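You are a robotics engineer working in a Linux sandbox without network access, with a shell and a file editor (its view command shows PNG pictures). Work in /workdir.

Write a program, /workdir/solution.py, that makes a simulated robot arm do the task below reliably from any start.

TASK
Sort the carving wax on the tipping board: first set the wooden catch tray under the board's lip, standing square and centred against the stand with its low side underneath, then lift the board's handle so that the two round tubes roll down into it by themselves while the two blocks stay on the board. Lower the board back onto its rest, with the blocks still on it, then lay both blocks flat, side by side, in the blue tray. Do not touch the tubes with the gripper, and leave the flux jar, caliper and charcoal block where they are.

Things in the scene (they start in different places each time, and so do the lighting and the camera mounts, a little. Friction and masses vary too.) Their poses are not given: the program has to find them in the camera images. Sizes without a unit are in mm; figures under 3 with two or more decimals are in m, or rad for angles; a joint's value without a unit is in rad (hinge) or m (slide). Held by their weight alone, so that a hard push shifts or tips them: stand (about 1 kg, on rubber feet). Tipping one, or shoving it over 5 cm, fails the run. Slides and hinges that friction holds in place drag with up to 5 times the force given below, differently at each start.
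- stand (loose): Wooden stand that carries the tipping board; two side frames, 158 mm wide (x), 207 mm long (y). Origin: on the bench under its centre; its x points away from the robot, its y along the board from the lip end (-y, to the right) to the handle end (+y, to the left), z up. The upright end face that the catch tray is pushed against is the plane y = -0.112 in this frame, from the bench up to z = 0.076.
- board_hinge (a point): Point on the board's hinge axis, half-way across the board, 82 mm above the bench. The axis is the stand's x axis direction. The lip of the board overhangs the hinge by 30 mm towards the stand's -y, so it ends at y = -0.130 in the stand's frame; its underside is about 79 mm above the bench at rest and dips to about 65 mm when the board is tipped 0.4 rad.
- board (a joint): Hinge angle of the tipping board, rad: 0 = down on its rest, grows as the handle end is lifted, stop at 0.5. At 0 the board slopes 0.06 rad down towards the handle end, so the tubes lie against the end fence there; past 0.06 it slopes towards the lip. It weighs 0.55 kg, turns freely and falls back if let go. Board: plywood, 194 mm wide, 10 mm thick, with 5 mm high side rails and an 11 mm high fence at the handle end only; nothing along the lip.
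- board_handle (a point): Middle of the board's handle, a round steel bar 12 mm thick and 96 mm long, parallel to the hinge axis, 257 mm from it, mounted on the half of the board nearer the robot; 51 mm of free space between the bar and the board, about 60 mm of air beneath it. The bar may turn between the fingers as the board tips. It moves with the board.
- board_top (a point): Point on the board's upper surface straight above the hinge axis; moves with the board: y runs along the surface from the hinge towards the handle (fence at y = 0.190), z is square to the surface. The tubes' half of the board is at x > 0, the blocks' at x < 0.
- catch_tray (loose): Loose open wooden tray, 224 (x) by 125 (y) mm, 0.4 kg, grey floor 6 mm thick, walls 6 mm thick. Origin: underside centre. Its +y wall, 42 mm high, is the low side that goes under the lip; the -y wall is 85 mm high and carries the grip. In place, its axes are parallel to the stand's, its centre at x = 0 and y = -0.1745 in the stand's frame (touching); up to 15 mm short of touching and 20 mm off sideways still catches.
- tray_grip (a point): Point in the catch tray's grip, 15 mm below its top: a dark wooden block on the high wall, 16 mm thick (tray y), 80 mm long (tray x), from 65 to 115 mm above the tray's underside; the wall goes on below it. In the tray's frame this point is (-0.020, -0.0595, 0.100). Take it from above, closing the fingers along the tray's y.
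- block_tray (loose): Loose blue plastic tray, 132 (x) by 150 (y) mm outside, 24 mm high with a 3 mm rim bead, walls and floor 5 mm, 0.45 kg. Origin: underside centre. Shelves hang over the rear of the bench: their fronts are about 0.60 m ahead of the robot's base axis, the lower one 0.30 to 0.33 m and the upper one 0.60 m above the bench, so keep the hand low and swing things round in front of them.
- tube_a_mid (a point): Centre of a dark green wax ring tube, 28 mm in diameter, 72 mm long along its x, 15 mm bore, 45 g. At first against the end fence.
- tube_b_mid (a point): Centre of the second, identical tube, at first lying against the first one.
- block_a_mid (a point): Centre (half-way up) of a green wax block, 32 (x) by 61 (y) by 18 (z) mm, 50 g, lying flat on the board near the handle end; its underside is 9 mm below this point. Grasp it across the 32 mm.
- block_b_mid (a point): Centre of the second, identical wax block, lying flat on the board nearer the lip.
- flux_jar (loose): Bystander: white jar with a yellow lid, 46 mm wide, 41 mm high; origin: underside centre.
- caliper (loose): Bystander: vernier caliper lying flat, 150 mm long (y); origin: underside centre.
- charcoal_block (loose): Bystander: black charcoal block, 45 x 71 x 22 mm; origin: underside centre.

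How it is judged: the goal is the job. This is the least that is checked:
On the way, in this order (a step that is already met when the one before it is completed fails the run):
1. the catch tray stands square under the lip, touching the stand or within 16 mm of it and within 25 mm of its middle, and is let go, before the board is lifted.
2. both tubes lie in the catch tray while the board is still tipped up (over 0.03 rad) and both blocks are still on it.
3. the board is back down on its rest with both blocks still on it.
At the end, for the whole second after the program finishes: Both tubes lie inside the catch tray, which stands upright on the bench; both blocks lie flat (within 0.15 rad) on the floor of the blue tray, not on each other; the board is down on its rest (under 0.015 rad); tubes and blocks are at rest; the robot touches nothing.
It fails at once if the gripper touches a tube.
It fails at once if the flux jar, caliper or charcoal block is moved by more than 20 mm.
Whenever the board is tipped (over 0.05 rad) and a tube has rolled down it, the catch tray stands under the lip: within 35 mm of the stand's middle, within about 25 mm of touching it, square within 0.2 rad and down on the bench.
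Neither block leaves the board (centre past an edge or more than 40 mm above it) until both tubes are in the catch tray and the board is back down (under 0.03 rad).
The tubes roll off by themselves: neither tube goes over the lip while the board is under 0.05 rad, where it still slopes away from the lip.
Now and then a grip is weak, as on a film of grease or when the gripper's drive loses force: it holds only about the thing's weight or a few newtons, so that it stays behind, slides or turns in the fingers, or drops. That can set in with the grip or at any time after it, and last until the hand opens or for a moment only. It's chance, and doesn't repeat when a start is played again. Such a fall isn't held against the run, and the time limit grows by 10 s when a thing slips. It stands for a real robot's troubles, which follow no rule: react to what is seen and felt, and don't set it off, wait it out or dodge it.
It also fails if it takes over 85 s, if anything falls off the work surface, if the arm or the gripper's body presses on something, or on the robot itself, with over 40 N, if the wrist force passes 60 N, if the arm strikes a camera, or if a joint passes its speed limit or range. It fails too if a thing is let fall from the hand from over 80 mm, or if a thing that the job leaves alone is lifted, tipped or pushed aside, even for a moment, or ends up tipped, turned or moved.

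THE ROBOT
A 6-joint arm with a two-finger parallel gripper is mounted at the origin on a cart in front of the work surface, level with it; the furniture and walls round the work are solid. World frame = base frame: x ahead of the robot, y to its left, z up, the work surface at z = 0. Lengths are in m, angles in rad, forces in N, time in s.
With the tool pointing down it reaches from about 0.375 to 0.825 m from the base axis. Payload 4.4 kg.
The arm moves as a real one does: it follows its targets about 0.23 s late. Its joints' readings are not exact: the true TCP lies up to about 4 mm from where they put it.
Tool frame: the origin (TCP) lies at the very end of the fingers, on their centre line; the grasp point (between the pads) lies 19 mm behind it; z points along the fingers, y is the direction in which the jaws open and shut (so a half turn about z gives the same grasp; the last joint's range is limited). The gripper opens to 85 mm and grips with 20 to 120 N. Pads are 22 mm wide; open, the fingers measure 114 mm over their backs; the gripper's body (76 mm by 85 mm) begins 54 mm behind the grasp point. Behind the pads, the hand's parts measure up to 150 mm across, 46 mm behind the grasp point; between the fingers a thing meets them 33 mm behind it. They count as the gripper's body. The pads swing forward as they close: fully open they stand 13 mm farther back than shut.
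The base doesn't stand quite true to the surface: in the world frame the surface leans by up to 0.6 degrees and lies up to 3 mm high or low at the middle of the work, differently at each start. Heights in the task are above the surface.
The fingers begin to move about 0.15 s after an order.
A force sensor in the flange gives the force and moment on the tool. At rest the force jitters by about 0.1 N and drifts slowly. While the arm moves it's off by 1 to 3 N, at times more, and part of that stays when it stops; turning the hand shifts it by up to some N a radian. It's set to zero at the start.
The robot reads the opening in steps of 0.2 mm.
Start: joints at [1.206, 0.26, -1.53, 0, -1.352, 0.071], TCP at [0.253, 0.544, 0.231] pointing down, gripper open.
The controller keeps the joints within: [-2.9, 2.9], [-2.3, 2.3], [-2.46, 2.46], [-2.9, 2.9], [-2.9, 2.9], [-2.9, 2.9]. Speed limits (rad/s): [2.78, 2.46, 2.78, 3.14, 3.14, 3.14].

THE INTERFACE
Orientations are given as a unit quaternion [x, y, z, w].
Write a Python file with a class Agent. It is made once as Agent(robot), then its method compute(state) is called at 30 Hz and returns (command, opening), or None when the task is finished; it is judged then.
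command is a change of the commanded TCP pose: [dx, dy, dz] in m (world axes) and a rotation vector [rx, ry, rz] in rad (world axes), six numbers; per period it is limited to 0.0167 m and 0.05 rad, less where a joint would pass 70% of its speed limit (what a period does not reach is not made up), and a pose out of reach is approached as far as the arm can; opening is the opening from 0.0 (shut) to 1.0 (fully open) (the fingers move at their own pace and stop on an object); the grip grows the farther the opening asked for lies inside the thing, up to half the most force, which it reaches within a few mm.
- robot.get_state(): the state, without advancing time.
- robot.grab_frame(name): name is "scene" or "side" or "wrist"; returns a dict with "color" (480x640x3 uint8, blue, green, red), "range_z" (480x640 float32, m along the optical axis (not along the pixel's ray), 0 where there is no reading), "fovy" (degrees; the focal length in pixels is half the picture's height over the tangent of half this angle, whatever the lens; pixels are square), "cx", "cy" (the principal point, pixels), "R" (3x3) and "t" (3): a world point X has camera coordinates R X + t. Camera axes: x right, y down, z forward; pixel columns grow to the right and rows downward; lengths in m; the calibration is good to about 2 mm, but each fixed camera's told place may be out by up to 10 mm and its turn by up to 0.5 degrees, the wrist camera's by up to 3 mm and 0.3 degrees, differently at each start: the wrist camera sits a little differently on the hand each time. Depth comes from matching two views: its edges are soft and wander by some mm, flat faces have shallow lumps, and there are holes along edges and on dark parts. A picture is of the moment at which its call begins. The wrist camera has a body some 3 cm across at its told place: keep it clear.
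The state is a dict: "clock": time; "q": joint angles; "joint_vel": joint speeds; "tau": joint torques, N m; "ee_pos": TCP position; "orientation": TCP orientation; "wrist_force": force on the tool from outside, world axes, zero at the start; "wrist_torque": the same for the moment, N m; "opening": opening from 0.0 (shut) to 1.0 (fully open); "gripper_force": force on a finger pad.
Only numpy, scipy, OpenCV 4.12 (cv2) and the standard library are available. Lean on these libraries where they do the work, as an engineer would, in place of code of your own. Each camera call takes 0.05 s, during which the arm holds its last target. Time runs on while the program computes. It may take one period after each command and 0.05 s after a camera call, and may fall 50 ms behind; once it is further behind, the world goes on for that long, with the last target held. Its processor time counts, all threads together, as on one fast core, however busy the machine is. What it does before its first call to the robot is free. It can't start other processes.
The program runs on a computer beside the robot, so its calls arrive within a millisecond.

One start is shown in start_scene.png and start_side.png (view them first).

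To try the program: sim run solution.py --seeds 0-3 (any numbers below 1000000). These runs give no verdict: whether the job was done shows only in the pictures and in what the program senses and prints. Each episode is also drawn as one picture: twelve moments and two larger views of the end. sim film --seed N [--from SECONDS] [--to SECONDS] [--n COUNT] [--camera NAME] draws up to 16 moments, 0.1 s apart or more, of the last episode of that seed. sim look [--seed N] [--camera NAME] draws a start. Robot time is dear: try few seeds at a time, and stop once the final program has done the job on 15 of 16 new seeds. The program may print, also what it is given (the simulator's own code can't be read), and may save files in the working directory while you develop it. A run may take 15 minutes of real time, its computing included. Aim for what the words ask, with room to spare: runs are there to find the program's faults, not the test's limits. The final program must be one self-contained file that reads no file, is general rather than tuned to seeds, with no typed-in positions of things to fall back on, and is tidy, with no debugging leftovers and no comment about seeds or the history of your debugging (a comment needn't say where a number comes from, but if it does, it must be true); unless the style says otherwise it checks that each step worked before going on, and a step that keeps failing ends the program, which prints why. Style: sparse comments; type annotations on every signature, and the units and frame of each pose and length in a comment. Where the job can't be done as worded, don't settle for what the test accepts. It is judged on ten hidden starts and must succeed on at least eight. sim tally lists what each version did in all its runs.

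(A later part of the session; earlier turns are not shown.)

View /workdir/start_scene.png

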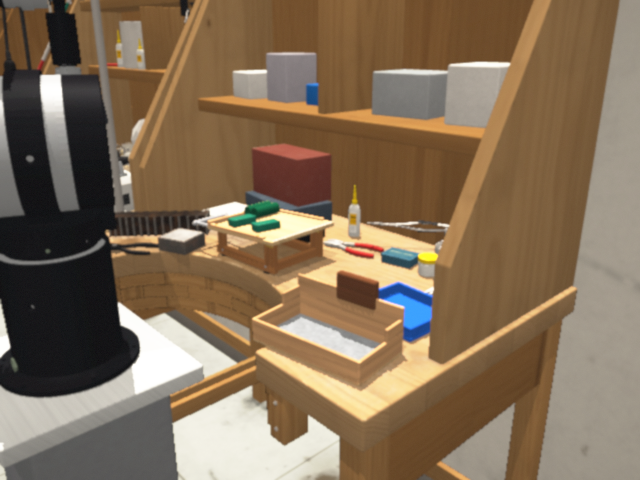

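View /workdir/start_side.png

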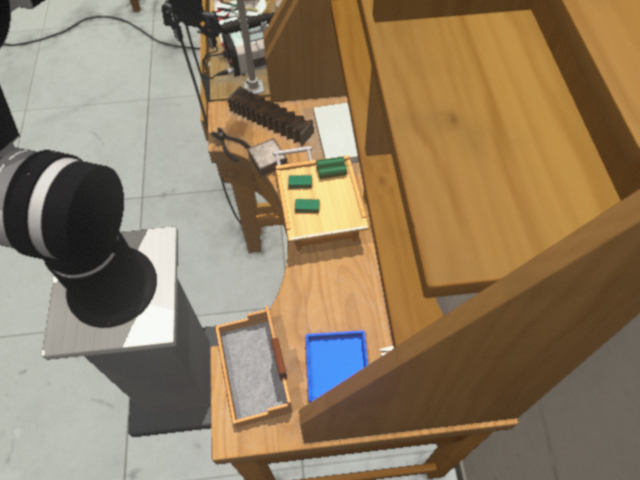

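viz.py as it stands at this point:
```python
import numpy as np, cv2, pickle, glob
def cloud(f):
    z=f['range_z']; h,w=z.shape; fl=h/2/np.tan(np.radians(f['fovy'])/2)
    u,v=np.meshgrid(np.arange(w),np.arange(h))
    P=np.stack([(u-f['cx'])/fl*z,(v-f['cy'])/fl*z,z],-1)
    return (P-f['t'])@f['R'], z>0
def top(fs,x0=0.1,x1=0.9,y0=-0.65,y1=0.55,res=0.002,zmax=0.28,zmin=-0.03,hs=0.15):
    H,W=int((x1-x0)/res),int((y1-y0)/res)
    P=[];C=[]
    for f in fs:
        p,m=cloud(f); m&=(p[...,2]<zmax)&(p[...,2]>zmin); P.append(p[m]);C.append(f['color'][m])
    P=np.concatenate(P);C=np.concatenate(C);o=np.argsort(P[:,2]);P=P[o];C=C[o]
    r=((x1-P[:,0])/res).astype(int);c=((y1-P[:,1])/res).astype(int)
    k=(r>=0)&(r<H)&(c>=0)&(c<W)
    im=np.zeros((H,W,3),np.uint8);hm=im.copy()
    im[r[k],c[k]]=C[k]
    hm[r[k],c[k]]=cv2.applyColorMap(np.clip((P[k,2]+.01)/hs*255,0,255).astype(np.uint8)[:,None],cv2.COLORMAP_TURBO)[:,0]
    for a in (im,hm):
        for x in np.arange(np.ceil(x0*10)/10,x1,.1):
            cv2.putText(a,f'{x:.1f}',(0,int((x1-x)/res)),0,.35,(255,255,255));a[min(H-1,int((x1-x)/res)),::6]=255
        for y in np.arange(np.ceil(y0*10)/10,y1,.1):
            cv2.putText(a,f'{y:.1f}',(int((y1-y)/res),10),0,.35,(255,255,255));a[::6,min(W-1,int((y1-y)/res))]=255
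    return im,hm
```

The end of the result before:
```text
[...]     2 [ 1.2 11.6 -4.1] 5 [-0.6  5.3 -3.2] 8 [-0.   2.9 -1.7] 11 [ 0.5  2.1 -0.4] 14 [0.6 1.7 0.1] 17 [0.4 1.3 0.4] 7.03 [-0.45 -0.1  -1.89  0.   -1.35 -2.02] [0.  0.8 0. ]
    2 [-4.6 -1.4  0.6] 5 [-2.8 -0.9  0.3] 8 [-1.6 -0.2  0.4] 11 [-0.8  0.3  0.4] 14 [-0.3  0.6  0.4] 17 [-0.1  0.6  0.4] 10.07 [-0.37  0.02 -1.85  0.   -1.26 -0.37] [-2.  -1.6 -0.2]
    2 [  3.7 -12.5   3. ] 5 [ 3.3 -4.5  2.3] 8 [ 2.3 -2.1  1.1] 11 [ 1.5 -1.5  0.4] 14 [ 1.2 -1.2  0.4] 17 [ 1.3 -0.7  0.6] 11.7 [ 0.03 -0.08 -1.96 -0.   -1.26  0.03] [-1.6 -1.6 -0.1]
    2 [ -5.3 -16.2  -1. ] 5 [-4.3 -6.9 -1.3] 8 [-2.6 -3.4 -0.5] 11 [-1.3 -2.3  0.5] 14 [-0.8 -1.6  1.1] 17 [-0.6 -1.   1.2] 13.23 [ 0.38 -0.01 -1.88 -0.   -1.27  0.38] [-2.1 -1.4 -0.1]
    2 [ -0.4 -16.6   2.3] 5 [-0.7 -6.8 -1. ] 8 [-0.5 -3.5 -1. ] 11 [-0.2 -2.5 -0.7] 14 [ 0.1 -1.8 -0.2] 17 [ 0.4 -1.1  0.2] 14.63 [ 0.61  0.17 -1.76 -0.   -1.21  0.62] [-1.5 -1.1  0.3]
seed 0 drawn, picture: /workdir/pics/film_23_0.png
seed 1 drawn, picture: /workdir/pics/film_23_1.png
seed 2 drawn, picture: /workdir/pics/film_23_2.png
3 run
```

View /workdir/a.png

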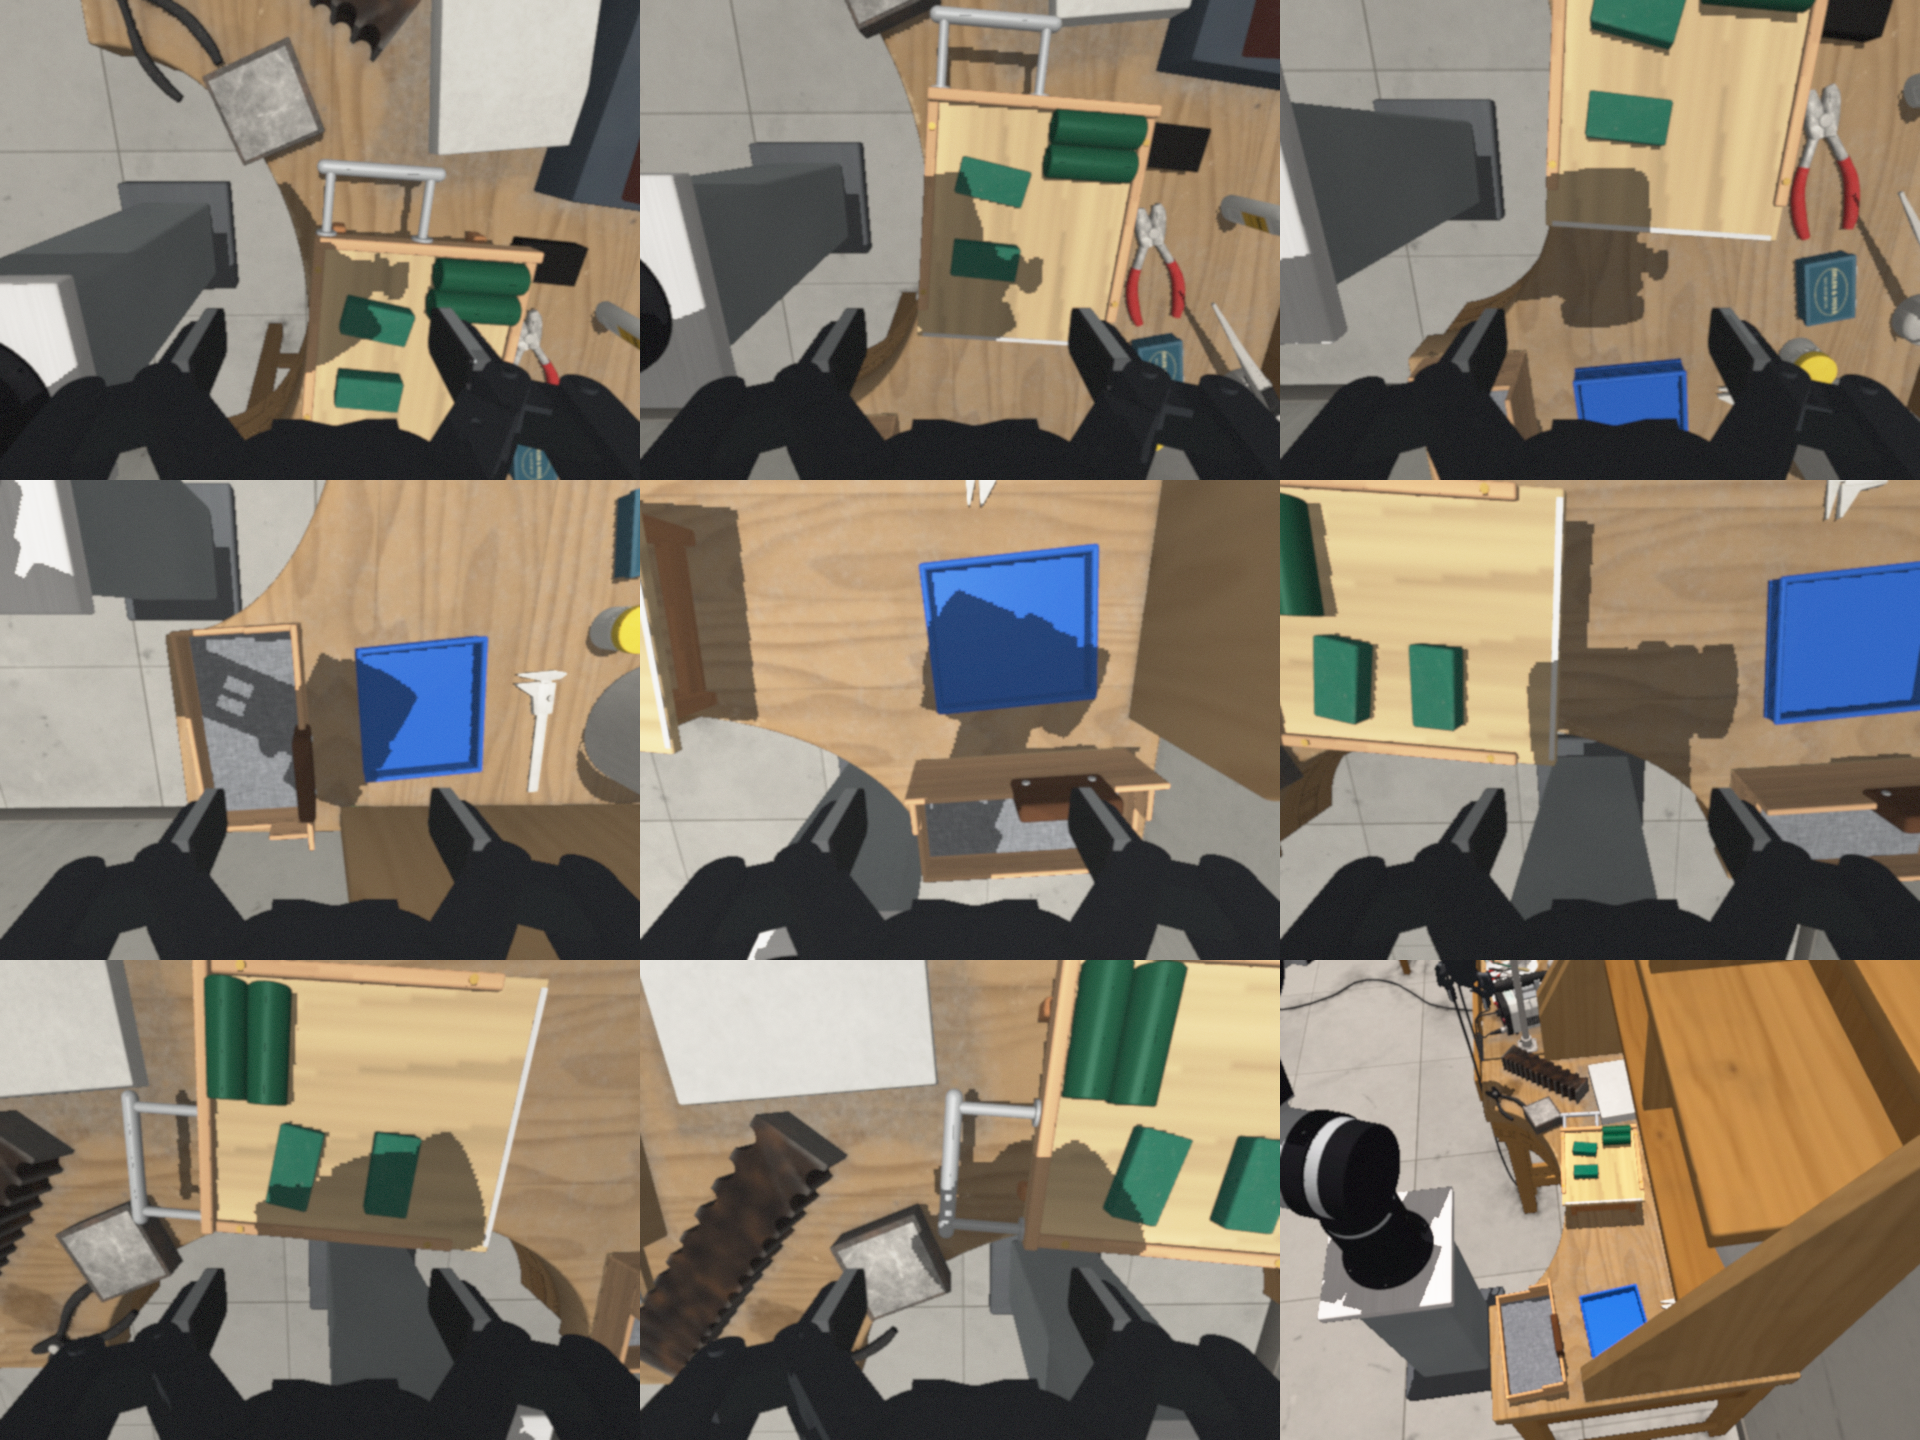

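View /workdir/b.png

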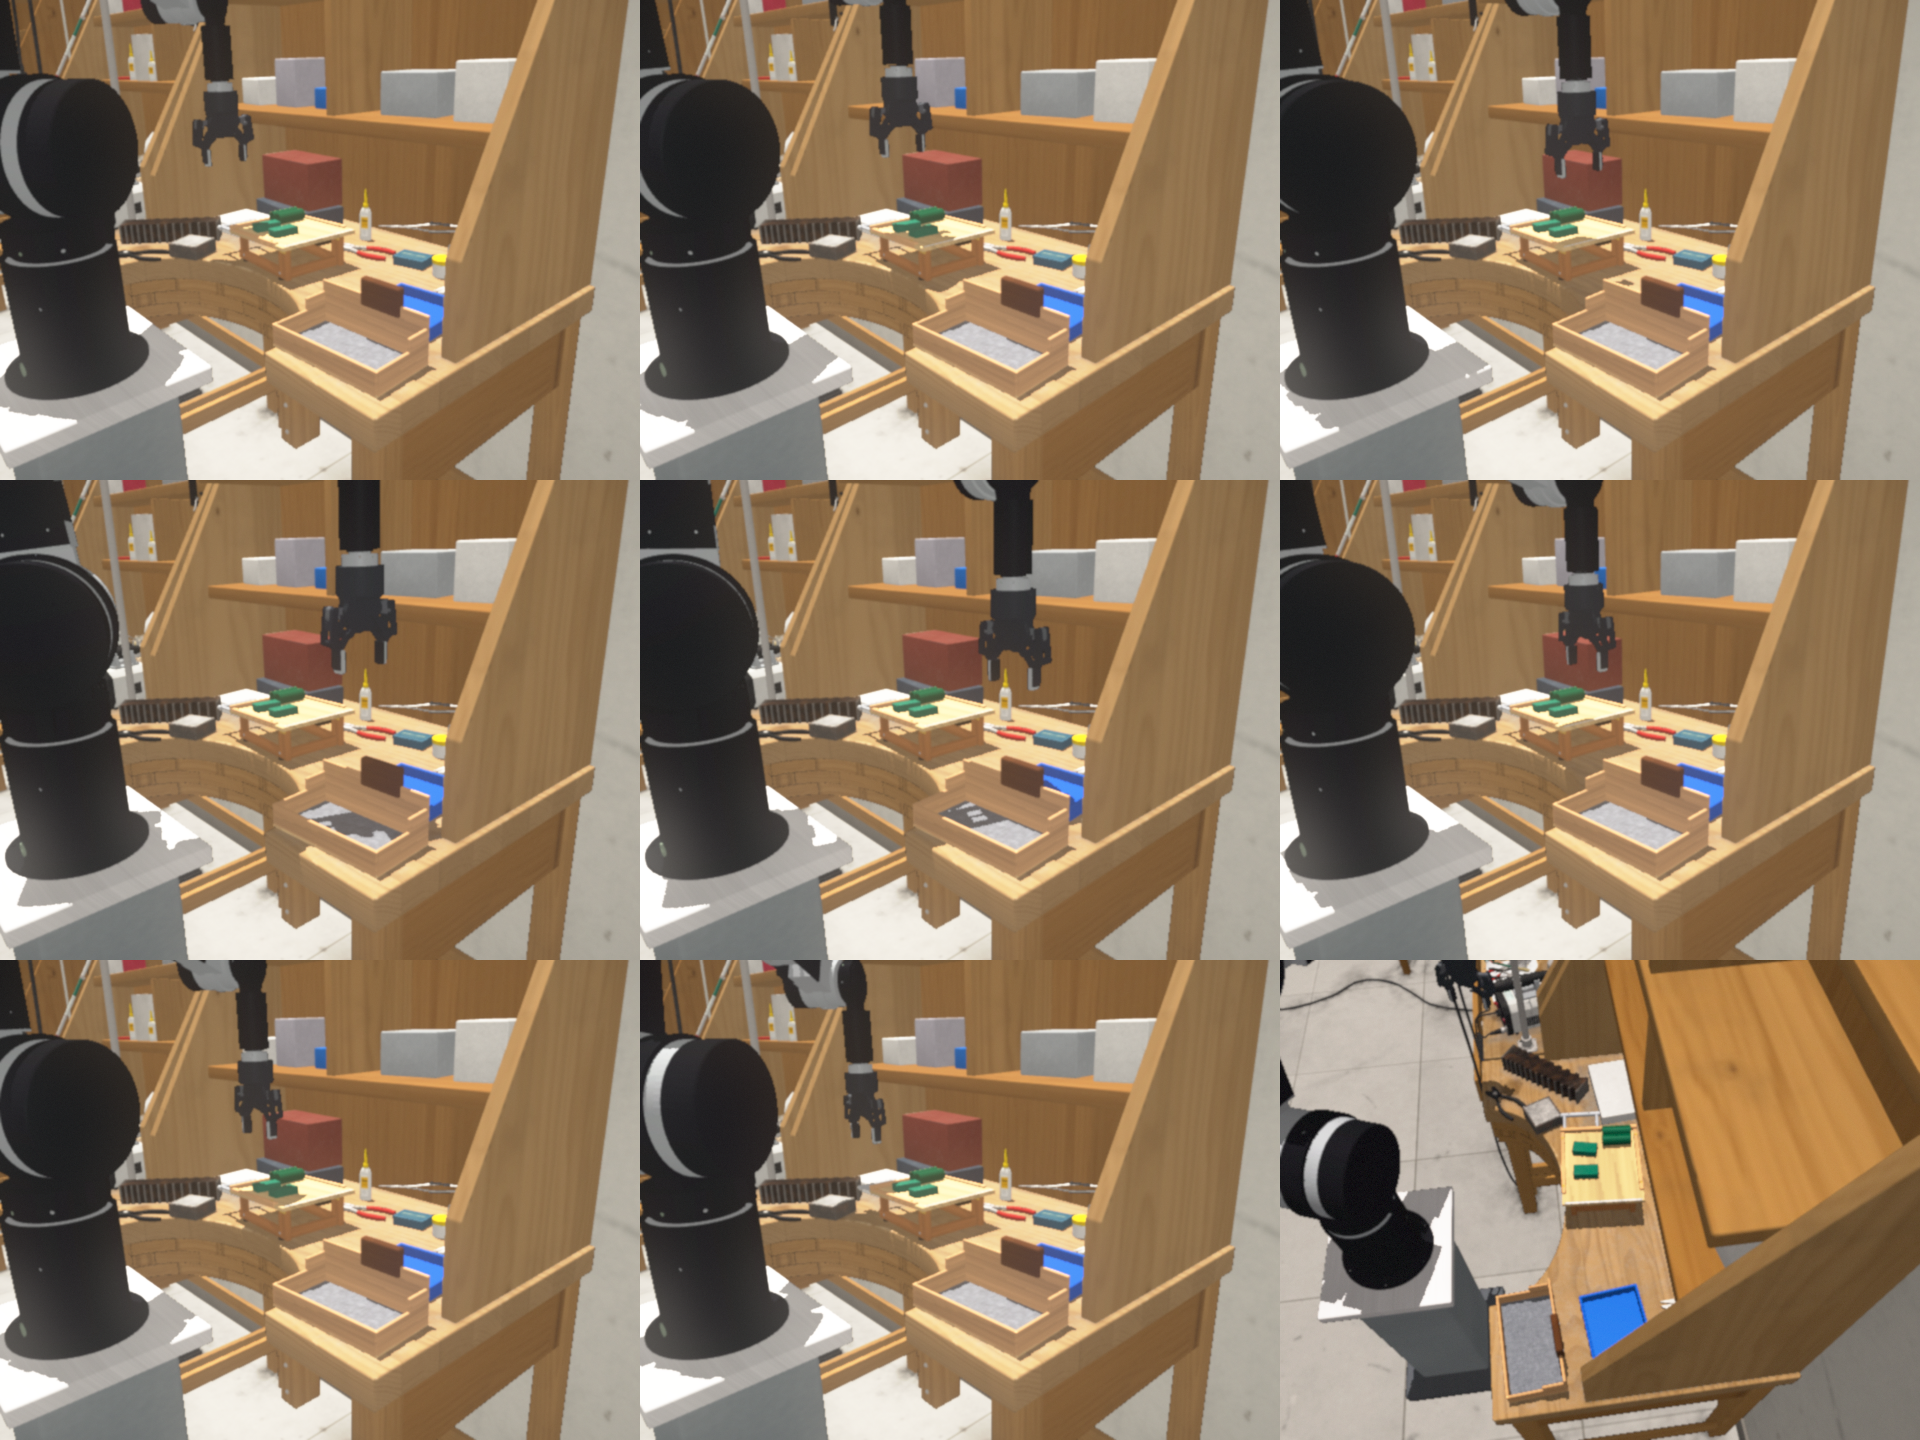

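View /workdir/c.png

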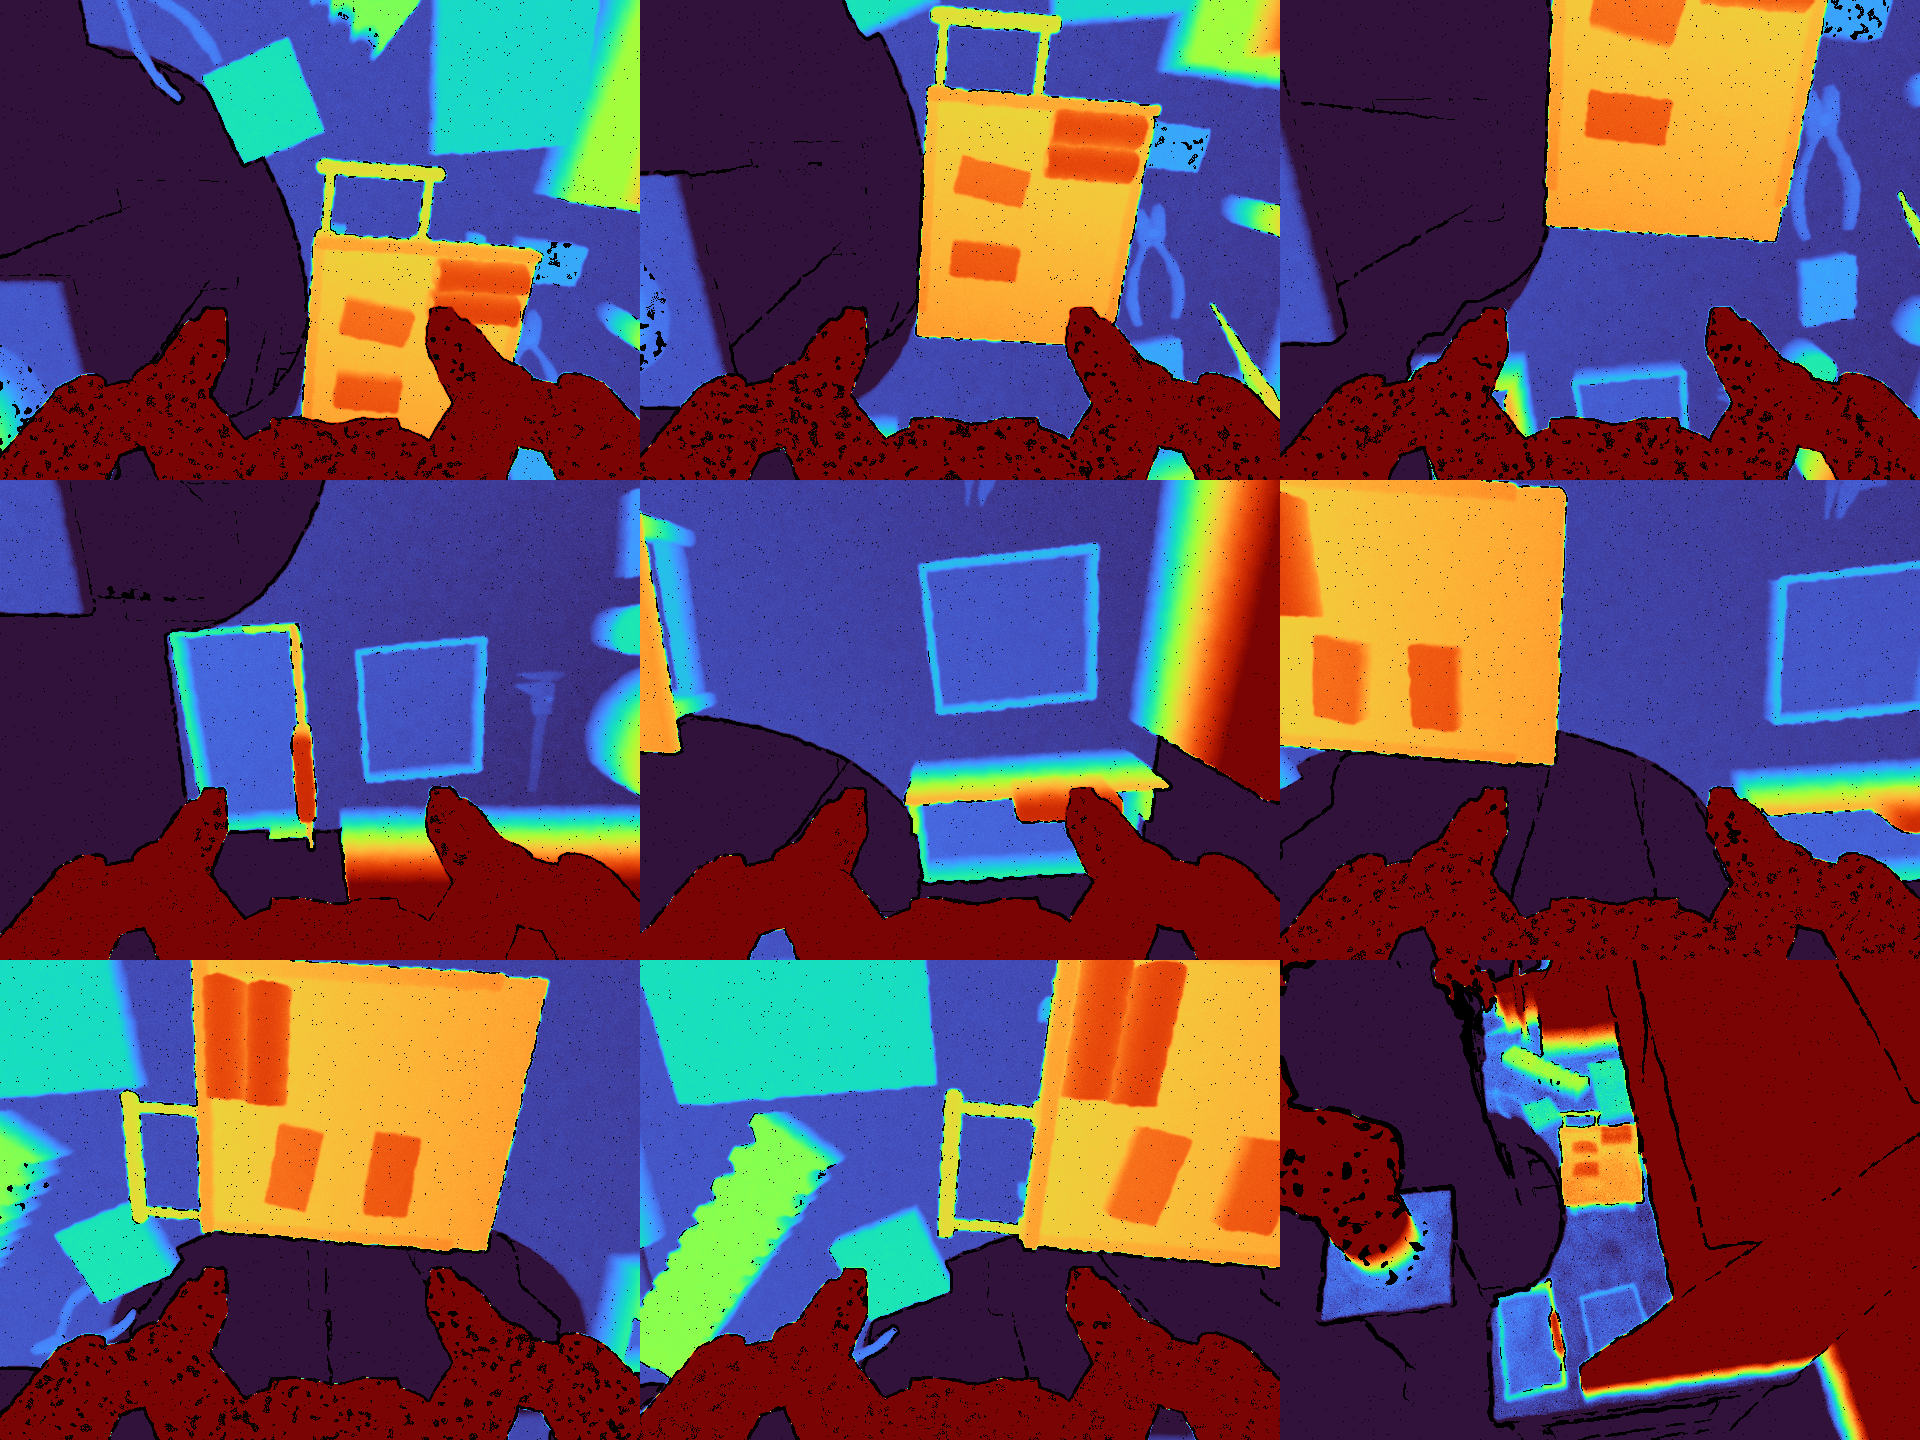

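```bash
cd /workdir; python3 -c "
from viz import *
d=pickle.load(open('d/p1_8130.pkl','rb'))
a=top([d['w'][6]],x0=.38,x1=.68,y0=-.05,y1=.4,res=.0007,zmax=.14,hs=.13)
b=top([d['w'][3]],x0=.22,x1=.64,y0=-.45,y1=-.0,res=.0007,zmax=.14,hs=.13)
cv2.imwrite('a.png',np.vstack([np.hstack(a),np.hstack(b)]))
# side projections
P=np.concatenate([(lambda p,m:p[m])(*cloud(f)) for f in [d['side'],d['scene']]+d['w']])
def proj(Q,i,j,r0,r1):
  im=np.zeros((450,500,3),np.uint8);c=((Q[:,i]-r0)/.002).astype(int);r=((.8-Q[:,j])/.002).astype(int);k=(c>=0)&(c<500)&(r>=0)&(r<450);im[r[k],c[k]]=255
  im[::50,::4]=(0,0,255);im[::4,::50]=(0,0,255);return im
cv2.imwrite('b.png',np.hstack([proj(P[(P[:,1]>-.33)&(P[:,1]<.4)],0,2,0,1),proj(P[(P[:,1]<-.365)&(P[:,1]>-.45)],0,2,0,1),proj(P[(P[:,0]>.45)&(P[:,0]<.58)],1,2,-.5,1)]))
for f in sorted(glob.glob('d/p0*')):
  e=pickle.load(open(f,'rb'));o=[]
  for k in ('side','scene'):
    p,m=cloud(e[k]);p=p[m];q=p[(abs(p[:,1])<.25)&(abs(p[:,2]-.32)<.03)&(p[:,0]>.5)&(p[:,0]<.7)];o.append(np.percentile(q[:,0],[1,5]))
    q=p[(abs(p[:,1])<.25)&(abs(p[:,2]-.61)<.04)&(p[:,0]>.5)&(p[:,0]<.8)];o.append(np.percentile(q[:,0],[1,5]) if len(q) else [0,0])
  print(np.round(o,3).ravel())
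"
```

View /workdir/a.png

View /workdir/b.png

View /workdir/pics/film_23_0.png

```text
[0.598 0.6   0.601 0.605 0.591 0.594 0.    0.   ]
[0.601 0.604 0.6   0.604 0.587 0.588 0.608 0.632]
[0.594 0.598 0.596 0.601 0.599 0.601 0.605 0.612]
[0.6   0.602 0.603 0.607 0.6   0.601 0.617 0.621]
[0.603 0.605 0.598 0.603 0.592 0.593 0.602 0.607]
[0.609 0.611 0.61  0.613 0.595 0.597 0.609 0.613]
[0.594 0.596 0.593 0.597 0.594 0.595 0.595 0.6  ]
[0.606 0.609 0.604 0.608 0.588 0.59  0.606 0.619]
[0.605 0.607 0.609 0.613 0.6   0.602 0.641 0.652]
[0.597 0.598 0.6   0.604 0.591 0.593 0.609 0.611]
[0.596 0.597 0.597 0.601 0.599 0.6   0.615 0.618]
[0.602 0.603 0.603 0.607 0.599 0.601 0.615 0.62 ]
```

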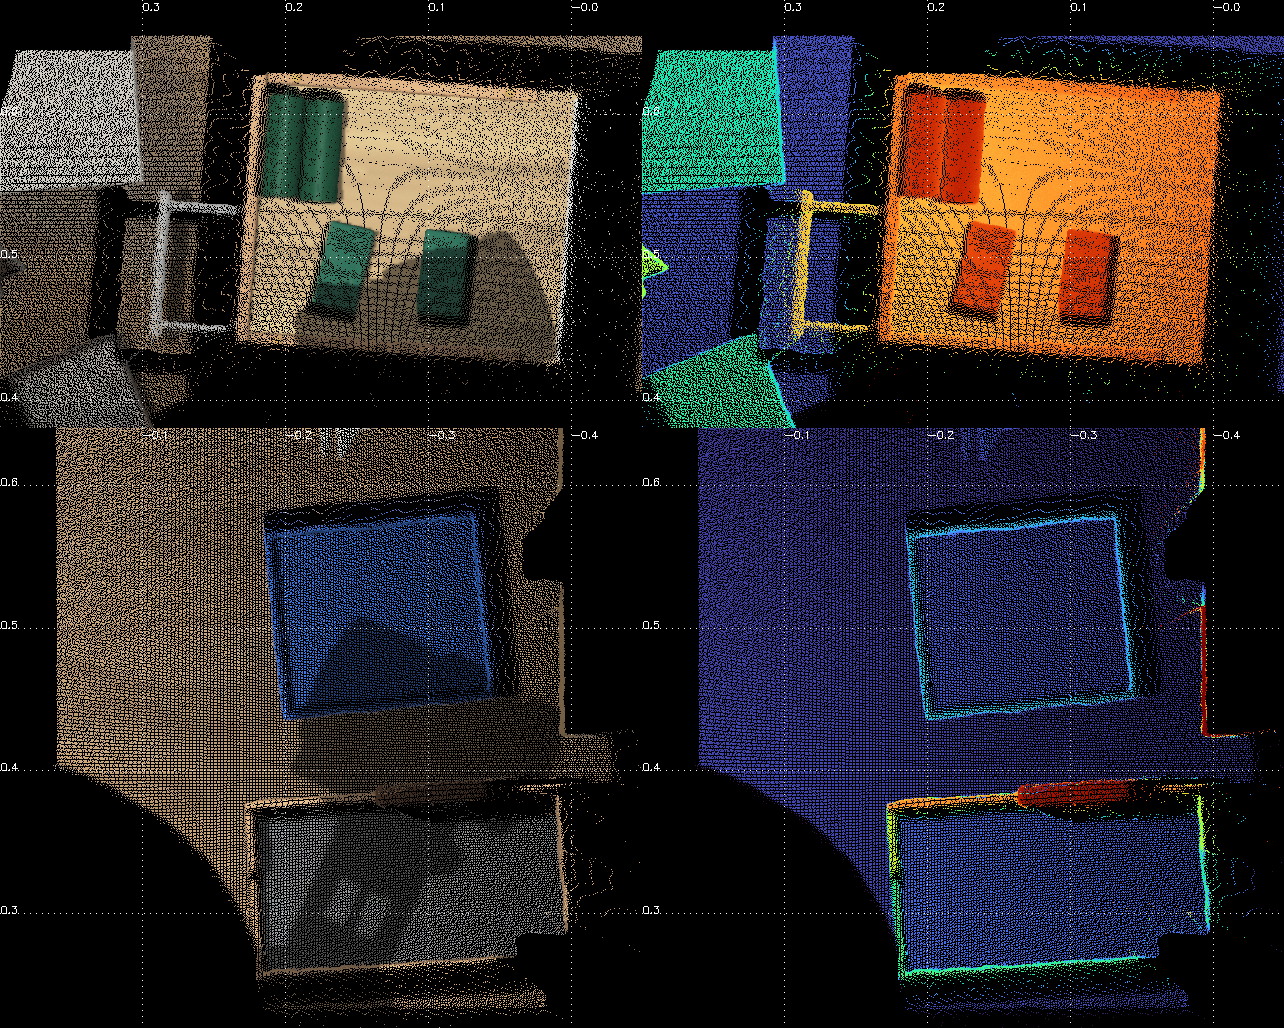

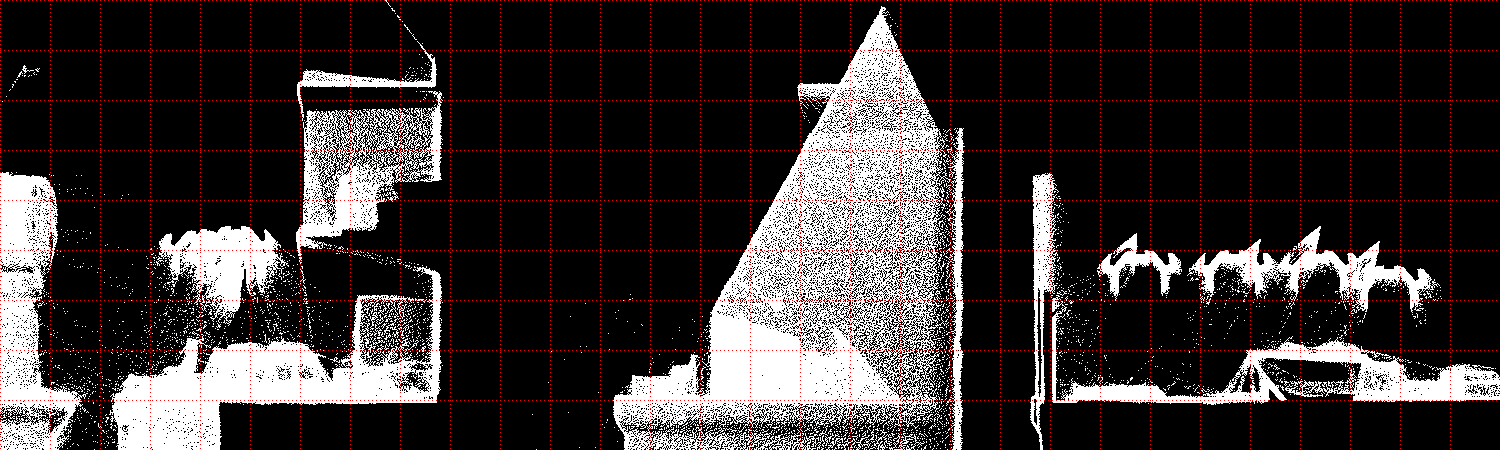

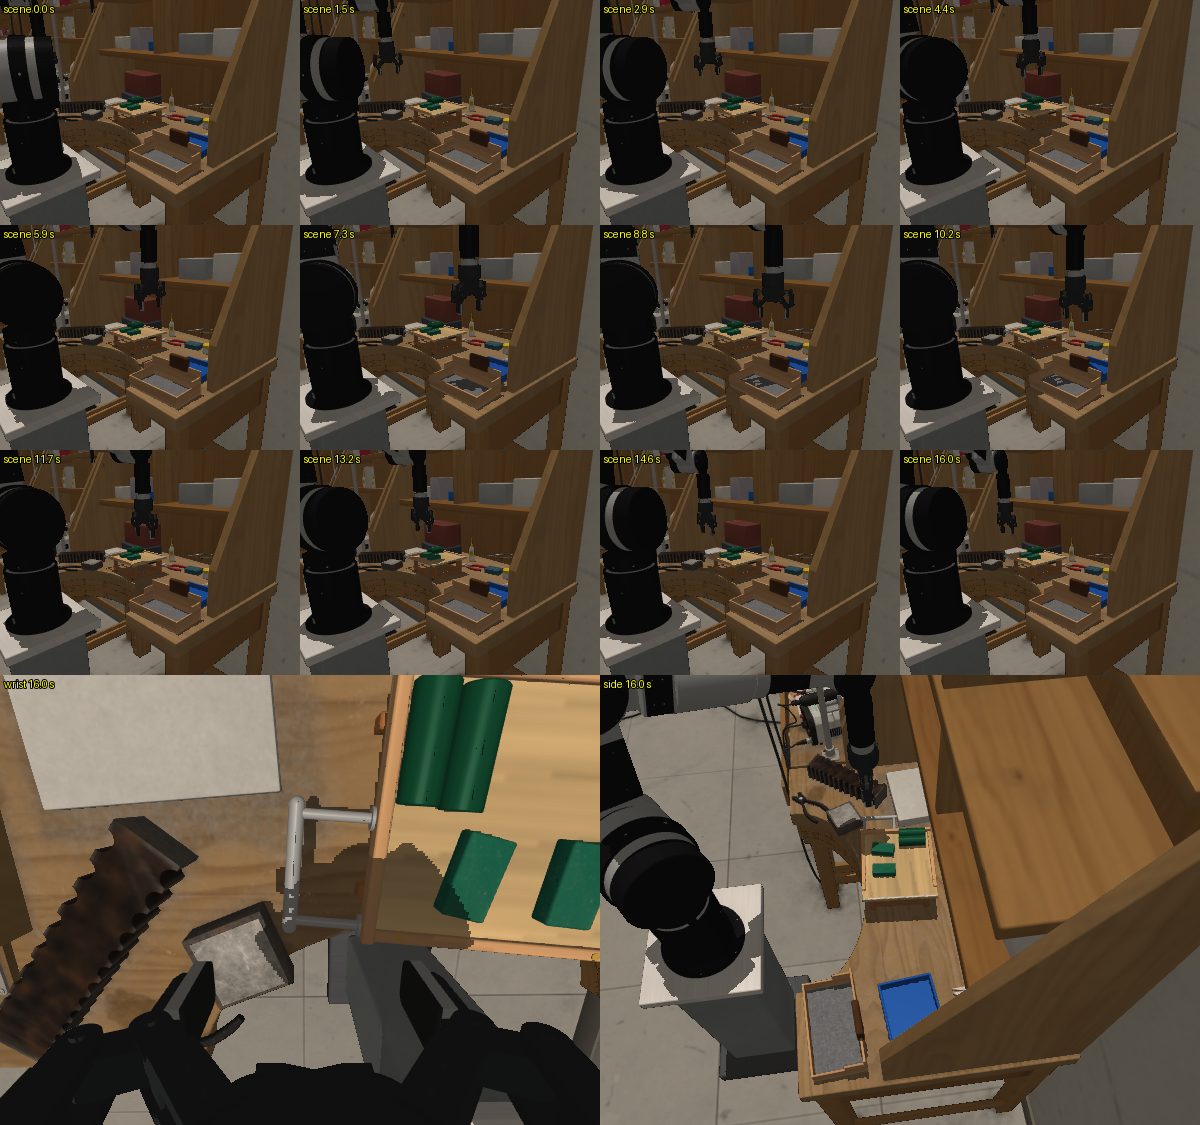

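```bash
cd /workdir; cat > t1.py <<'E'
from viz import *
from scipy.spatial.transform import Rotation as Rot
ims=[]
for i,f in enumerate(sorted(glob.glob('d/p0*'))):
  e=pickle.load(open(f,'rb'));p,m=cloud(e['wrist']);st=e['st']
  q=(p[m]-st['ee_pos'])@Rot.from_quat(st['orientation']).as_matrix()
  q=q[(q[:,2]<0.02)]
  o=[]
  for s in (1,-1):
    k=q[(q[:,2]>-.042)&(q[:,2]<-.022)&(s*q[:,1]>.03)&(s*q[:,1]<.06)&(abs(q[:,0])<.02)]
    a=k[abs(k[:,0])<.006]; b=k[s*k[:,1]>.046]
    o+=[len(a),np.median(a[:,1])*1e3,np.median(b[:,0])*1e3]
  print(f,np.round(o,1),round((o[1]+o[4])/2,1))
  if i<3:
    row=[]
    for a,b in ((1,2),(0,2),(1,0)):
      im=np.zeros((400,600,3),np.uint8);c=(q[:,a]/.0003+300).astype(int);r=(q[:,b]/.0003+(330 if b==2 else 200)).astype(int);k=(c>=0)&(c<600)&(r>=0)&(r<400);im[r[k],c[k]]=255;im[:,300]=(0,0,255);im[330 if b==2 else 200]=(0,0,255);row.append(im)
    ims.append(np.hstack(row))
cv2.imwrite('a.png',np.vstack(ims))
for f in sorted(glob.glob('d/p1*')):
  d=pickle.load(open(f,'rb'))
  for fr in (d['w'][6],d['side']):
    p,m=cloud(fr);h=cv2.cvtColor(fr['color'],cv2.COLOR_BGR2HSV);g=m&(h[...,0]>45)&(h[...,0]<95)&(h[...,1]>70)&(abs(p[...,2]-.1)<.03)&(abs(p[...,0]-.53)<.1)
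    for k in (g&(p[...,0]>.545),g&(p[...,0]<.52)): print(np.percentile(h[k],[5,50,95],axis=0).T.astype(int).tolist(),end='  ')
    print()
  h=cv2.cvtColor(d['w'][3]['color'],cv2.COLOR_BGR2HSV);k=(h[...,0]>100)&(h[...,0]<125)&(h[...,1]>100);print('blue',np.percentile(h[k],[2,50,98],axis=0).T.astype(int).tolist())
E
python3 t1.py
```

View /workdir/a.png

```text
d/p0_129.pkl [680.   42.5   9.1 557.  -42.8   8.8] -0.1
d/p0_2255.pkl [792.   43.5   7.2 779.  -42.3   5. ] 0.6
d/p0_2452.pkl [594.   43.2  12.2 439.  -42.1   9.6] 0.6
d/p0_2509.pkl [746.   40.8   5.3 740.  -44.8   8.4] -2.0
d/p0_2890.pkl [625.   42.6   8.5 533.  -42.7   8.7] -0.0
d/p0_5682.pkl [586.   43.5   9.5 492.  -42.    7.3] 0.8
d/p0_6594.pkl [579.   41.5   7.5 421.  -43.8  10.1] -1.1
d/p0_6715.pkl [862.   43.2   6.1 733.  -42.8   5.8] 0.2
d/p0_6935.pkl [827.   40.6   5.6 727.  -44.8   9.1] -2.1
d/p0_8023.pkl [728.   43.9   9.8 624.  -41.7   7. ] 1.1
d/p0_8130.pkl [745.   44.    8.3 731.  -42.2   5.4] 0.9
d/p0_9221.pkl [668.   41.3   6.5 574.  -44.    9.4] -1.3
[[73, 75, 77], [102, 139, 165], [42, 86, 131]]  [[76, 79, 80], [110, 140, 150], [61, 118, 129]]  
[[61, 77, 79], [88, 172, 227], [56, 105, 164]]  [[64, 81, 82], [78, 200, 224], [68, 151, 169]]  
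blue [[109, 110, 112], [142, 184, 190], [69, 206, 220]]
[[51, 65, 71], [74, 90, 112], [76, 93, 111]]  [[64, 71, 76], [73, 96, 124], [72, 122, 132]]  
[[66, 77, 78], [119, 212, 244], [69, 104, 119]]  [[59, 79, 80], [82, 195, 221], [86, 135, 145]]  
blue [[108, 109, 114], [107, 158, 167], [111, 227, 230]]
[[74, 76, 77], [116, 142, 161], [55, 84, 112]]  [[77, 79, 82], [105, 134, 149], [59, 66, 121]]  
[[67, 77, 79], [106, 187, 231], [55, 98, 122]]  [[69, 81, 82], [92, 197, 219], [65, 134, 145]]  
blue [[108, 109, 111], [146, 184, 191], [99, 214, 221]]
```

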